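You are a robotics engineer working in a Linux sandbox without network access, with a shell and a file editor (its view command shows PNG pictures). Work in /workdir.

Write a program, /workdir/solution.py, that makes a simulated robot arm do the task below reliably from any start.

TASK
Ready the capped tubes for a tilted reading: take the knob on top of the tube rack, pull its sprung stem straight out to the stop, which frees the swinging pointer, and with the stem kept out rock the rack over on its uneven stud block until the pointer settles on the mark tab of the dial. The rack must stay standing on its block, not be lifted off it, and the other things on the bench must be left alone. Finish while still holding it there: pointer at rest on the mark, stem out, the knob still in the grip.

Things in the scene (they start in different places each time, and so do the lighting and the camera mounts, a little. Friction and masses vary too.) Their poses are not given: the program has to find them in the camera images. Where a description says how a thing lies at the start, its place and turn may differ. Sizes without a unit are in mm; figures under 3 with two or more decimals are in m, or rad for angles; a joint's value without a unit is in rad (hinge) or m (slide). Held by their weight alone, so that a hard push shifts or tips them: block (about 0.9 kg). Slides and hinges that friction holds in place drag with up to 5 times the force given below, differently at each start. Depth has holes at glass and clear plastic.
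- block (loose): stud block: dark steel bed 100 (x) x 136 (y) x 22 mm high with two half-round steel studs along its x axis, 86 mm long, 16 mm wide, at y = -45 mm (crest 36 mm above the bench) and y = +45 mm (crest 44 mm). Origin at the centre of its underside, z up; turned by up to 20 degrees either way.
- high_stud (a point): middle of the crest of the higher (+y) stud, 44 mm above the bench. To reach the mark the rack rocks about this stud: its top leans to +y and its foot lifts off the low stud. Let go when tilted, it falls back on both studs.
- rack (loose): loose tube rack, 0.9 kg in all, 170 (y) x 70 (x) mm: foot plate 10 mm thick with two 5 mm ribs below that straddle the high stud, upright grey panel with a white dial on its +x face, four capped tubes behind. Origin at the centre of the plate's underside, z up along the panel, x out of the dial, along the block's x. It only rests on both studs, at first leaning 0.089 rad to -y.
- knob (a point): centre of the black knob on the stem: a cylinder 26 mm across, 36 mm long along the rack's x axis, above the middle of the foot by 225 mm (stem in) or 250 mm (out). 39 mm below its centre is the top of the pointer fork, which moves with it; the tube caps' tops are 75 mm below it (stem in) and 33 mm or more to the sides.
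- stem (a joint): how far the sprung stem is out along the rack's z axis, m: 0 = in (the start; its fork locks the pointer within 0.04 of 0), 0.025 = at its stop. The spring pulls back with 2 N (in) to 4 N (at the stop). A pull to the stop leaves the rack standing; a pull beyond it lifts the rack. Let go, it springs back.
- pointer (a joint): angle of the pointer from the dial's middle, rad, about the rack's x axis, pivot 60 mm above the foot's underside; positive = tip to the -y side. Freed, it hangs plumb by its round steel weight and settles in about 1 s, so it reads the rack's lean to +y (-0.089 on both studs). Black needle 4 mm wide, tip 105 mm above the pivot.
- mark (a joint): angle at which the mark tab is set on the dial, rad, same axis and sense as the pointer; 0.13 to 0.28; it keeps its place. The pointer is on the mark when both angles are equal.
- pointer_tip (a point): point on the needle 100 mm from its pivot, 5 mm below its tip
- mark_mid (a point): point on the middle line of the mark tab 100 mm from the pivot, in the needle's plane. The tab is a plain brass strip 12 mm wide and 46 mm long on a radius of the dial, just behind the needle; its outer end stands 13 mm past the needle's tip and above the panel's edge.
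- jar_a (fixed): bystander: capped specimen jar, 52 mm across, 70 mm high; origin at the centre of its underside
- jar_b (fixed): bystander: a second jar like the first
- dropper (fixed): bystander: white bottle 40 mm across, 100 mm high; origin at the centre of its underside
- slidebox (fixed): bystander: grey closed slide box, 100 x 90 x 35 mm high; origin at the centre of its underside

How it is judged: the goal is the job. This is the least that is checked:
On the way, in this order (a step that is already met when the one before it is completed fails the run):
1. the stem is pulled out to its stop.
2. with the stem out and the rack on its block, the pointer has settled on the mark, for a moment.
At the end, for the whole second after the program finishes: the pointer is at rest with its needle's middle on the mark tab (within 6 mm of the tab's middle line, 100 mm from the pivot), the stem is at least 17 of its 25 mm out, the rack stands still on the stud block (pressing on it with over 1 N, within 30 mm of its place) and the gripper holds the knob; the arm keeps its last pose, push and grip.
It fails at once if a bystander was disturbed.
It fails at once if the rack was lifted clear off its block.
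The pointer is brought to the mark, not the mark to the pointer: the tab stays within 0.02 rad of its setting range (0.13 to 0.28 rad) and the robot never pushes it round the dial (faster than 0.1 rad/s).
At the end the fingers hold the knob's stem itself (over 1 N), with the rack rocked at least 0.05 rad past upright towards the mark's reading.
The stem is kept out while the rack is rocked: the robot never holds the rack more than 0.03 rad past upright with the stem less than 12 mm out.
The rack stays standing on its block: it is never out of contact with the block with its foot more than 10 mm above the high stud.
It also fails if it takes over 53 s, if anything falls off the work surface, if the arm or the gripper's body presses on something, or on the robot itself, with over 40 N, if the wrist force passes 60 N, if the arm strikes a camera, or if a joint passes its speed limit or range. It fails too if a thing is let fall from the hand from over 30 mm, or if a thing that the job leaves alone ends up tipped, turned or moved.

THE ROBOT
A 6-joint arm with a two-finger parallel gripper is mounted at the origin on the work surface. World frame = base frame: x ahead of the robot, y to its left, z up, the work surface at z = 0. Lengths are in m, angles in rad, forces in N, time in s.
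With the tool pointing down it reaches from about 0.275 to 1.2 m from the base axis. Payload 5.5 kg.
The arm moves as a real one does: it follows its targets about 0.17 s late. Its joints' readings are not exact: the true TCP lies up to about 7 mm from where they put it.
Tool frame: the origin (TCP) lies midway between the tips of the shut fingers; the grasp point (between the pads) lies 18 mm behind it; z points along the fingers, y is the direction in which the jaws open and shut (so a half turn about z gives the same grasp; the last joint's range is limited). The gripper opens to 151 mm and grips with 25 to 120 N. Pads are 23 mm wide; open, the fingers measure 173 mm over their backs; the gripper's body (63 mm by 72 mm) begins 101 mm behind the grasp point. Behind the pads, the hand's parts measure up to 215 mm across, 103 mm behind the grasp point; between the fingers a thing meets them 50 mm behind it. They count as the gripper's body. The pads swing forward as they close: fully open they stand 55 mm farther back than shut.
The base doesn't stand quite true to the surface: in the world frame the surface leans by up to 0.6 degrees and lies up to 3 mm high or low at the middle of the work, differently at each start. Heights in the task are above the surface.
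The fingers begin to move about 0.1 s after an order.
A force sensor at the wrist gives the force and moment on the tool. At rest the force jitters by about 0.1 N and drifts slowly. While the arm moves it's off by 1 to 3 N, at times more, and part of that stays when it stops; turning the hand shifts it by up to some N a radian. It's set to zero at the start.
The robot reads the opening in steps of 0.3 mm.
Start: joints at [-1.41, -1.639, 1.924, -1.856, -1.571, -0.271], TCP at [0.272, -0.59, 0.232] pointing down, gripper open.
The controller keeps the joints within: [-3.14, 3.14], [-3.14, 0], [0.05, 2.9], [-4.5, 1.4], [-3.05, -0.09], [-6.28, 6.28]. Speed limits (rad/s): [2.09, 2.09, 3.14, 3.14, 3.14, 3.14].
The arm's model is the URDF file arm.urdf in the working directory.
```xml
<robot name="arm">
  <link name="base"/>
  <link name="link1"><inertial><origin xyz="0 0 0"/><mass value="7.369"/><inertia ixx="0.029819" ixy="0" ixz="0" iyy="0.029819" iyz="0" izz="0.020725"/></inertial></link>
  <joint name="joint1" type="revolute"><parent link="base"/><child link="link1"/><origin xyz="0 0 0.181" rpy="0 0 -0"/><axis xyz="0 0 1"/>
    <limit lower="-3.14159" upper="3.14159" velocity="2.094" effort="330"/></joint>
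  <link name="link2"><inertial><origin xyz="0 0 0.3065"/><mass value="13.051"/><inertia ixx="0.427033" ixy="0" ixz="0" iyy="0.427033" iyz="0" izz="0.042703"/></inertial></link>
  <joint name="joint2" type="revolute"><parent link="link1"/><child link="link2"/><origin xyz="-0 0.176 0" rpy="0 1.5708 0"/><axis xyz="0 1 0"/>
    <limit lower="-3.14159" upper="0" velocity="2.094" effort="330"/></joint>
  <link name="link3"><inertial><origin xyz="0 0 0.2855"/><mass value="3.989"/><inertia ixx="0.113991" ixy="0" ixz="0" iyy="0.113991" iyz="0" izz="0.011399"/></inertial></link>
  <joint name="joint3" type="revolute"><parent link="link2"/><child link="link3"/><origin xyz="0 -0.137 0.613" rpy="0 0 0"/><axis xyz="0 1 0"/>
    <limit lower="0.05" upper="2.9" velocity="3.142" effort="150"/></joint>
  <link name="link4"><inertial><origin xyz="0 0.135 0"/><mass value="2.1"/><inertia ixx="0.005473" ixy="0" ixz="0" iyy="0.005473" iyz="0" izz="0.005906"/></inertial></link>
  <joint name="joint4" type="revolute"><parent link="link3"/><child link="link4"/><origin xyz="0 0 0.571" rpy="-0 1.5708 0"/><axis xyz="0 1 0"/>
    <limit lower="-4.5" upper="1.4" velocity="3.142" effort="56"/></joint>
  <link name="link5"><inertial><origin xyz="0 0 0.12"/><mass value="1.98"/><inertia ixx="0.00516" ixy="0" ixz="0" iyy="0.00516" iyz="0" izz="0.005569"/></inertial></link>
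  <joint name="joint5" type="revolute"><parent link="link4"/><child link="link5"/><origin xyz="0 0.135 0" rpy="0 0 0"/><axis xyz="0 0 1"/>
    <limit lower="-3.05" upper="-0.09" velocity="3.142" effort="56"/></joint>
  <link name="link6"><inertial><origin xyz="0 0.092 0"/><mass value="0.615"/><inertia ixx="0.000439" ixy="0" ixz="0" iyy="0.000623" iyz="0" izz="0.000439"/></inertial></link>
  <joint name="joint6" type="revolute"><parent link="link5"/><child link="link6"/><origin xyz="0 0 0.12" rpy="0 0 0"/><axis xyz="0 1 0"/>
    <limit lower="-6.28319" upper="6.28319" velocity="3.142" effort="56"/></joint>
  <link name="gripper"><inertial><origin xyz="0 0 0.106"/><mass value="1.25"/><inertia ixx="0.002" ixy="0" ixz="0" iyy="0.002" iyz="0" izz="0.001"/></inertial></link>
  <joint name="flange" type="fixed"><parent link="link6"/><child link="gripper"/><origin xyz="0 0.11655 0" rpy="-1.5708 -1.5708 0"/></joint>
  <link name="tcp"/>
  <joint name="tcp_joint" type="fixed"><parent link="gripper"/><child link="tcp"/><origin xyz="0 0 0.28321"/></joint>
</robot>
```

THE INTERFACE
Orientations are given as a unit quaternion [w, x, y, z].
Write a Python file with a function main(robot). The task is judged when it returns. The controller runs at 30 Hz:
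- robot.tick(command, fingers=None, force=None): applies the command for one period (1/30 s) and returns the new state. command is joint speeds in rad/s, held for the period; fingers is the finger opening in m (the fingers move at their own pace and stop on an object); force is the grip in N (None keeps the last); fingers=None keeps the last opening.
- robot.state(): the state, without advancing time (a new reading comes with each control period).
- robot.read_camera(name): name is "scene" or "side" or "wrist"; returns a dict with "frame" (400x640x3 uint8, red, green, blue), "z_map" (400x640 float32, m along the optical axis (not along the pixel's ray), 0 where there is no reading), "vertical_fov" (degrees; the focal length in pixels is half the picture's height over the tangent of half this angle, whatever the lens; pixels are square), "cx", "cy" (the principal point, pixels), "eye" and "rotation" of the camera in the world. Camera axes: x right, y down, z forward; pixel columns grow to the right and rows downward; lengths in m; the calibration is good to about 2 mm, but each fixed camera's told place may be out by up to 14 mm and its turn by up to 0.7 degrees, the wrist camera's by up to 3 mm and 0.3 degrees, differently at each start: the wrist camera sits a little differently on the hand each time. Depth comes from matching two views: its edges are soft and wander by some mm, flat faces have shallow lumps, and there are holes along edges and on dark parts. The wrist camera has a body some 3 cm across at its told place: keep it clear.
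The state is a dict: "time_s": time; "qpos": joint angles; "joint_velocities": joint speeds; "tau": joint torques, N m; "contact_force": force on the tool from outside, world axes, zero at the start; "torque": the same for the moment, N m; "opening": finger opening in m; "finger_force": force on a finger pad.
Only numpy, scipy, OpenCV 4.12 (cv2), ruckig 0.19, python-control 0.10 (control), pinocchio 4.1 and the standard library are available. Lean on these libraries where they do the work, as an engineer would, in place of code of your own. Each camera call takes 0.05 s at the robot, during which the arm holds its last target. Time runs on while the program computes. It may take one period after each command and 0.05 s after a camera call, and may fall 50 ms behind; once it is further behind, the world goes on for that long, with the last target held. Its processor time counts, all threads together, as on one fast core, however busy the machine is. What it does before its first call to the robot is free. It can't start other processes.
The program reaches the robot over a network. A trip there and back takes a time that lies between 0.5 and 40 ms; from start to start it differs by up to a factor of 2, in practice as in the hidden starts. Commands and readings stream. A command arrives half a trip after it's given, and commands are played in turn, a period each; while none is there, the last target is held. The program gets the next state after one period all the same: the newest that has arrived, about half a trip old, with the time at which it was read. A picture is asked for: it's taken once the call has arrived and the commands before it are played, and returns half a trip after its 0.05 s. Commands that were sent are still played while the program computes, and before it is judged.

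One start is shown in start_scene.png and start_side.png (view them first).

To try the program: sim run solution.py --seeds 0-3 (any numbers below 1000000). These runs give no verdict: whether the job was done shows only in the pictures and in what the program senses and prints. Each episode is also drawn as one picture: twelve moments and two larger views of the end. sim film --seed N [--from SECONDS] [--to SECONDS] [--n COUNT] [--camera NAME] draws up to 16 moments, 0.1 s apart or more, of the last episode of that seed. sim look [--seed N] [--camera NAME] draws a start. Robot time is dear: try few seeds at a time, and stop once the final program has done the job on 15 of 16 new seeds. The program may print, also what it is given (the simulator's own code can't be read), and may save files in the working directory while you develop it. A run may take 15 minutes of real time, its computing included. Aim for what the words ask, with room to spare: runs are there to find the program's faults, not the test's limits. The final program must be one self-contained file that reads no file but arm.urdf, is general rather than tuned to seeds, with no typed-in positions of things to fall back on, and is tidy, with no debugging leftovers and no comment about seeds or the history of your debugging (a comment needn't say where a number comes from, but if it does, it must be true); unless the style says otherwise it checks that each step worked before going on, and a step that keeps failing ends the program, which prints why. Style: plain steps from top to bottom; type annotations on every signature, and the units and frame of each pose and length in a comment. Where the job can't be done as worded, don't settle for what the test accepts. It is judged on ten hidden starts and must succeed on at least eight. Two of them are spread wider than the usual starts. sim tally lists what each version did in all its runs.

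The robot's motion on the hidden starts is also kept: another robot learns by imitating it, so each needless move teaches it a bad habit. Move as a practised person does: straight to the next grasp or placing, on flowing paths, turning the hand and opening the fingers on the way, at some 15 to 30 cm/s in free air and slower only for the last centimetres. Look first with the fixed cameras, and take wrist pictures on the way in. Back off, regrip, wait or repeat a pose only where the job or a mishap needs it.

View /workdir/start_scene.png

View /workdir/start_side.png

```bash
cd /workdir; ls -la; sim --help; nproc; python3 --version
```

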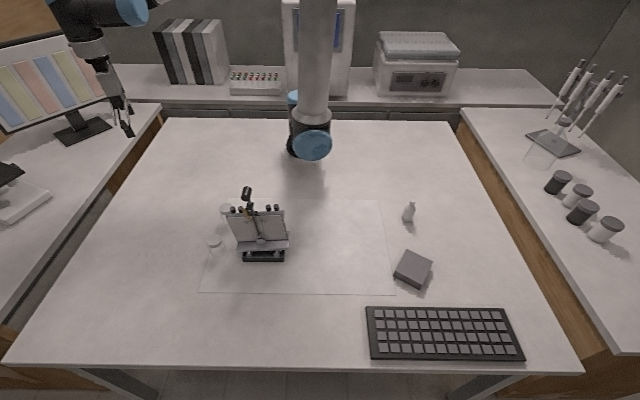

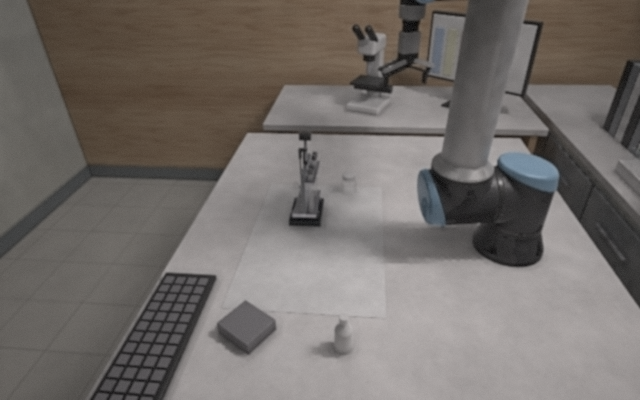

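```text
total 640
drwxr-xr-x  3 agent agent   4096 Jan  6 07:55 .
drwxr-xr-x 23 root  root    4096 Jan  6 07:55 ..
-rw-r--r--  1 agent agent   2863 Jan  1  1970 arm.urdf
drwxr-xr-x  2 agent agent   4096 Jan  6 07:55 pics
-rw-r--r--  1 agent agent 334358 Jan  1  1970 start_scene.png
-rw-r--r--  1 agent agent 300424 Jan  1  1970 start_side.png
usage: sim [-h] {run,look,film,tally} ...

positional arguments:
  {run,look,film,tally}

options:
  -h, --help            show this help message and exit
4
Python 3.13.15
```

```bash
cd /workdir; sim run --help; sim look --help; sim film --help; cat > grab.py <<'E'
import numpy as np, pickle, time
def main(robot):
    s=robot.state(); print(s)
    d={n:robot.read_camera(n) for n in ("scene","side","wrist")}
    for n,c in d.items(): print(n,{k:v for k,v in c.items() if k not in("frame","z_map")})
    d['s']=s
    pickle.dump(d,open(f"data/g_{time.time():.2f}.pkl","wb"))
E
mkdir -p data; sim run grab.py --seeds 0-5; ls data pics
```

```text
usage: sim run [-h] [--seeds SEEDS] [--film] program

positional arguments:
  program

options:
  -h, --help     show this help message and exit
  --seeds SEEDS
  --film
usage: sim look [-h] [--seed SEED] [--camera CAMERA]

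options:
  -h, --help       show this help message and exit
  --seed SEED
  --camera CAMERA
usage: sim film [-h] [--seed SEED] [--from START] [--to STOP] [--n N]
                [--camera CAMERA]

options:
  -h, --help       show this help message and exit
  --seed SEED
  --from START
  --to STOP
  --n N
  --camera CAMERA
seed 0: ran (1.46 s)
  peaks (forces smoothed over 0.04 s; joint_speed as a share of its limit): {'wrist_N': 0.03, 'joint_speed': 0.0}
  printed:
    {'time_s': 0.0, 'qpos': array([-1.41000121, -1.63870039,  1.92420196, -1.85629954, -1.5707982 ,
           -0.27100273]), 'joint_velocities': array([ 0.00054053, -0.00038816, -0.0007096 , -0.00117018, -0.00024795,
           -0.00018244]), 'tau': array([-1.74605370e-01, -4.02940992e+01, -4.71563862e+01, -4.55190220e+00,
            9.34584616e-03,  1.47358998e-02]), 'contact_force': array([0., 0., 0.]), 'torque': array([-4.26050118e-05, -5.99466128e-04,  3.62623295e-04]), 'finger_force': 0.0, 'opening': 0.15092}
    scene {'vertical_fov': 68.68132011593568, 'cx': 316.11110052565886, 'cy': 201.50257019571742, 'eye': array([1.13693767, 0.02888555, 0.87736083]), 'rotation': array([-0.25332124,  0.66220852,  0.66267259, -0.24119132])}
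    side {'vertical_fov': 50.82806172146467, 'cx': 321.30772600754483, 'cy': 201.64373881080095, 'eye': array([0.40291504, 0.99303923, 0.76607981]), 'rotation': array([ 0.02849825, -0.07360128,  0.8714157 , -0.4841543 ])}
    wrist {'vertical_fov': 71.10110627755927, 'cx': 318.02124277831336, 'cy': 202.16430675035278, 'eye': array([ 0.30552442, -0.67243602,  0.45545106]), 'rotation': array([-0.03679175, -0.21171336,  0.96253664,  0.16536939])}
seed 1: ran (1.46 s)
  peaks (forces smoothed over 0.04 s; joint_speed as a share of its limit): {'wrist_N': 0.04, 'joint_speed': 0.0}
  printed:
    {'time_s': 0.0, 'qpos': array([-1.40999971, -1.63869916,  1.92420005, -1.85630109, -1.57079776,
           -0.27099941]), 'joint_velocities': array([-2.47155758e-04,  1.87717532e-04, -9.00586908e-04,  8.38020708e-06,
            1.85552573e-03,  9.33061992e-04]), 'tau': array([ 3.57853055e-01, -4.07355722e+01, -4.70590405e+01, -4.53101063e+00,
            7.82882527e-02,  3.48699102e-02]), 'contact_force': array([0., 0., 0.]), 'torque': array([0.00694815, 0.00463184, 0.00261814]), 'finger_force': 0.0, 'opening': 0.15092}
    scene {'vertical_fov': 68.68132011593568, 'cx': 316.11110052565886, 'cy': 201.50257019571742, 'eye': array([1.14987173, 0.01514381, 0.82360585]), 'rotation': array([-0.2661751 ,  0.67398935,  0.64336679, -0.24691767])}
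    side {'vertical_fov': 50.82806172146467, 'cx': 321.30772600754483, 'cy': 201.64373881080095, 'eye': array([0.40898129, 1.01120983, 0.77383755]), 'rotation': array([ 0.0340019 , -0.0536508 ,  0.87258497, -0.48431492])}
    wrist {'vertical_fov': 71.10110627755927, 'cx': 318.02124277831336, 'cy': 202.16430675035278, 'eye': array([ 0.30552416, -0.67243609,  0.45545085]), 'rotation': array([-0.03679181, -0.21171331,  0.96253664,  0.16536942])}
seed 2: ran (1.46 s)
  peaks (forces smoothed over 0.04 s; joint_speed as a share of its limit): {'wrist_N': 0.03, 'joint_speed': 0.0}
  printed:
    {'time_s': 0.0, 'qpos': array([-1.409998  , -1.63869913,  1.92420091, -1.85629965, -1.57079928,
           -0.2709982 ]), 'joint_velocities': array([-0.00051787, -0.00051214,  0.00147953, -0.00032032,  0.00185987,
           -0.00103938]), 'tau': array([-3.01869758e-01, -4.02897637e+01, -4.71720637e+01, -4.55576061e+00,
            5.60887227e-03, -2.70680608e-02]), 'contact_force': array([0., 0., 0.]), 'torque': array([-0.00010666,  0.00100941,  0.00076119]), 'finger_force': 0.0, 'opening': 0.15092}
    scene {'vertical_fov': 68.68132011593568, 'cx': 316.11110052565886, 'cy': 201.50257019571742, 'eye': array([1.15202206, 0.04045382, 0.85319012]), 'rotation': array([-0.24723922,  0.65973276,  0.66422353, -0.24986508])}
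    side {'vertical_fov': 50.82806172146467, 'cx': 321.30772600754483, 'cy': 201.64373881080095, 'eye': array([0.39965766, 1.01409916, 0.80256417]), 'rotation': array([ 0.04077735, -0.0701542 ,  0.87530172, -0.47672056])}
    wrist {'vertical_fov': 71.10110627755927, 'cx': 318.02124277831336, 'cy': 202.16430675035278, 'eye': array([ 0.30551821, -0.67243887,  0.45545365]), 'rotation': array([-0.03679178, -0.21171347,  0.96253661,  0.16536943])}
seed 3: ran (1.46 s)
  peaks (forces smoothed over 0.04 s; joint_speed as a share of its limit): {'wrist_N': 0.05, 'joint_speed': 0.0}
  printed:
    {'time_s': 0.0, 'qpos': array([-1.4099993 , -1.63869935,  1.92419963, -1.85630002, -1.57079588,
           -0.27099994]), 'joint_velocities': array([-0.00059849,  0.00069995,  0.00023791,  0.0007815 , -0.00029875,
           -0.00087866]), 'tau': array([-4.53882896e-01, -4.07839746e+01, -4.70939807e+01, -4.49672066e+00,
            5.37119781e-05, -5.41254765e-03]), 'contact_force': array([0., 0., 0.]), 'torque': array([-0.0054699 ,  0.00085674,  0.00416984]), 'finger_force': 0.0, 'opening': 0.15092}
    scene {'vertical_fov': 68.68132011593568, 'cx': 316.11110052565886, 'cy': 201.50257019571742, 'eye': array([1.14685317, 0.03027305, 0.85829261]), 'rotation': array([-0.24397334,  0.66627132,  0.66053492, -0.24546517])}
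    side {'vertical_fov': 50.82806172146467, 'cx': 321.30772600754483, 'cy': 201.64373881080095, 'eye': array([0.3745892 , 1.02661906, 0.76149608]), 'rotation': array([ 0.03827902, -0.06302281,  0.86183928, -0.50179269])}
    wrist {'vertical_fov': 71.10110627755927, 'cx': 318.02124277831336, 'cy': 202.16430675035278, 'eye': array([ 0.30552216, -0.67243687,  0.45545055]), 'rotation': array([-0.03679177, -0.21171342,  0.96253662,  0.16536942])}
seed 4: ran (1.46 s)
  peaks (forces smoothed over 0.04 s; joint_speed as a share of its limit): {'wrist_N': 0.04, 'joint_speed': 0.0}
  printed:
    {'time_s': 0.0, 'qpos': array([-1.40999935, -1.63869909,  1.92420063, -1.85629907, -1.57079742,
           -0.27100015]), 'joint_velocities': array([-0.00050936,  0.00040379, -0.00077946, -0.00022055, -0.00105339,
            0.00035312]), 'tau': array([ 3.10053014e-01, -4.09299695e+01, -4.70620082e+01, -4.51702458e+00,
            2.35292882e-04, -2.05155382e-02]), 'contact_force': array([0., 0., 0.]), 'torque': array([ 0.00097032, -0.00181481,  0.00849245]), 'finger_force': 0.0, 'opening': 0.15092}
    scene {'vertical_fov': 68.68132011593568, 'cx': 316.11110052565886, 'cy': 201.50257019571742, 'eye': array([1.1571298 , 0.05691542, 0.86033022]), 'rotation': array([-0.26004279,  0.66267395,  0.6515043 , -0.26226539])}
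    side {'vertical_fov': 50.82806172146467, 'cx': 321.30772600754483, 'cy': 201.64373881080095, 'eye': array([0.42248132, 0.9822823 , 0.79020227]), 'rotation': array([ 0.02015235, -0.05277975,  0.87590698, -0.47916087])}
    wrist {'vertical_fov': 71.10110627755927, 'cx': 318.02124277831336, 'cy': 202.16430675035278, 'eye': array([ 0.3055263 , -0.67243519,  0.45545044]), 'rotation': array([-0.03679181, -0.21171324,  0.96253665,  0.16536948])}
seed 5: ran (1.46 s)
  peaks (forces smoothed over 0.04 s; joint_speed as a share of its limit): {'wrist_N': 0.03, 'joint_speed': 0.0}
  printed:
    {'time_s': 0.0, 'qpos': array([-1.40999907, -1.63870053,  1.92420029, -1.85630203, -1.57079726,
           -0.27100173]), 'joint_velocities': array([ 3.87698798e-04,  1.44352409e-03, -8.49749320e-04, -8.37194149e-04,
            9.66258239e-04, -5.37180044e-05]), 'tau': array([-3.03119875e-01, -4.02266774e+01, -4.72490100e+01, -4.52967774e+00,
           -3.27907857e-02,  1.72834245e-02]), 'contact_force': array([0., 0., 0.]), 'torque': array([-0.00817305, -0.00287455, -0.00069728]), 'finger_force': 0.0, 'opening': 0.15092}
    scene {'vertical_fov': 68.68132011593568, 'cx': 316.11110052565886, 'cy': 201.50257019571742, 'eye': array([1.14708817, 0.0192593 , 0.85624858]), 'rotation': array([-0.25503723,  0.65833548,  0.66518032, -0.24307521])}
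    side {'vertical_fov': 50.82806172146467, 'cx': 321.30772600754483, 'cy': 201.64373881080095, 'eye': array([0.38134609, 0.99992947, 0.79076843]), 'rotation': array([ 0.04544863, -0.05457261,  0.871646  , -0.4849634 ])}
    wrist {'vertical_fov': 71.10110627755927, 'cx': 318.02124277831336, 'cy': 202.16430675035278, 'eye': array([ 0.30551801, -0.67243896,  0.45545362]), 'rotation': array([-0.03679178, -0.21171338,  0.96253662,  0.16536946])}
6 run
data:
g_1799222197.44.pkl
g_1799222197.48.pkl
g_1799222197.51.pkl
g_1799222197.56.pkl
g_1799222200.58.pkl
g_1799222201.06.pkl

pics:
```

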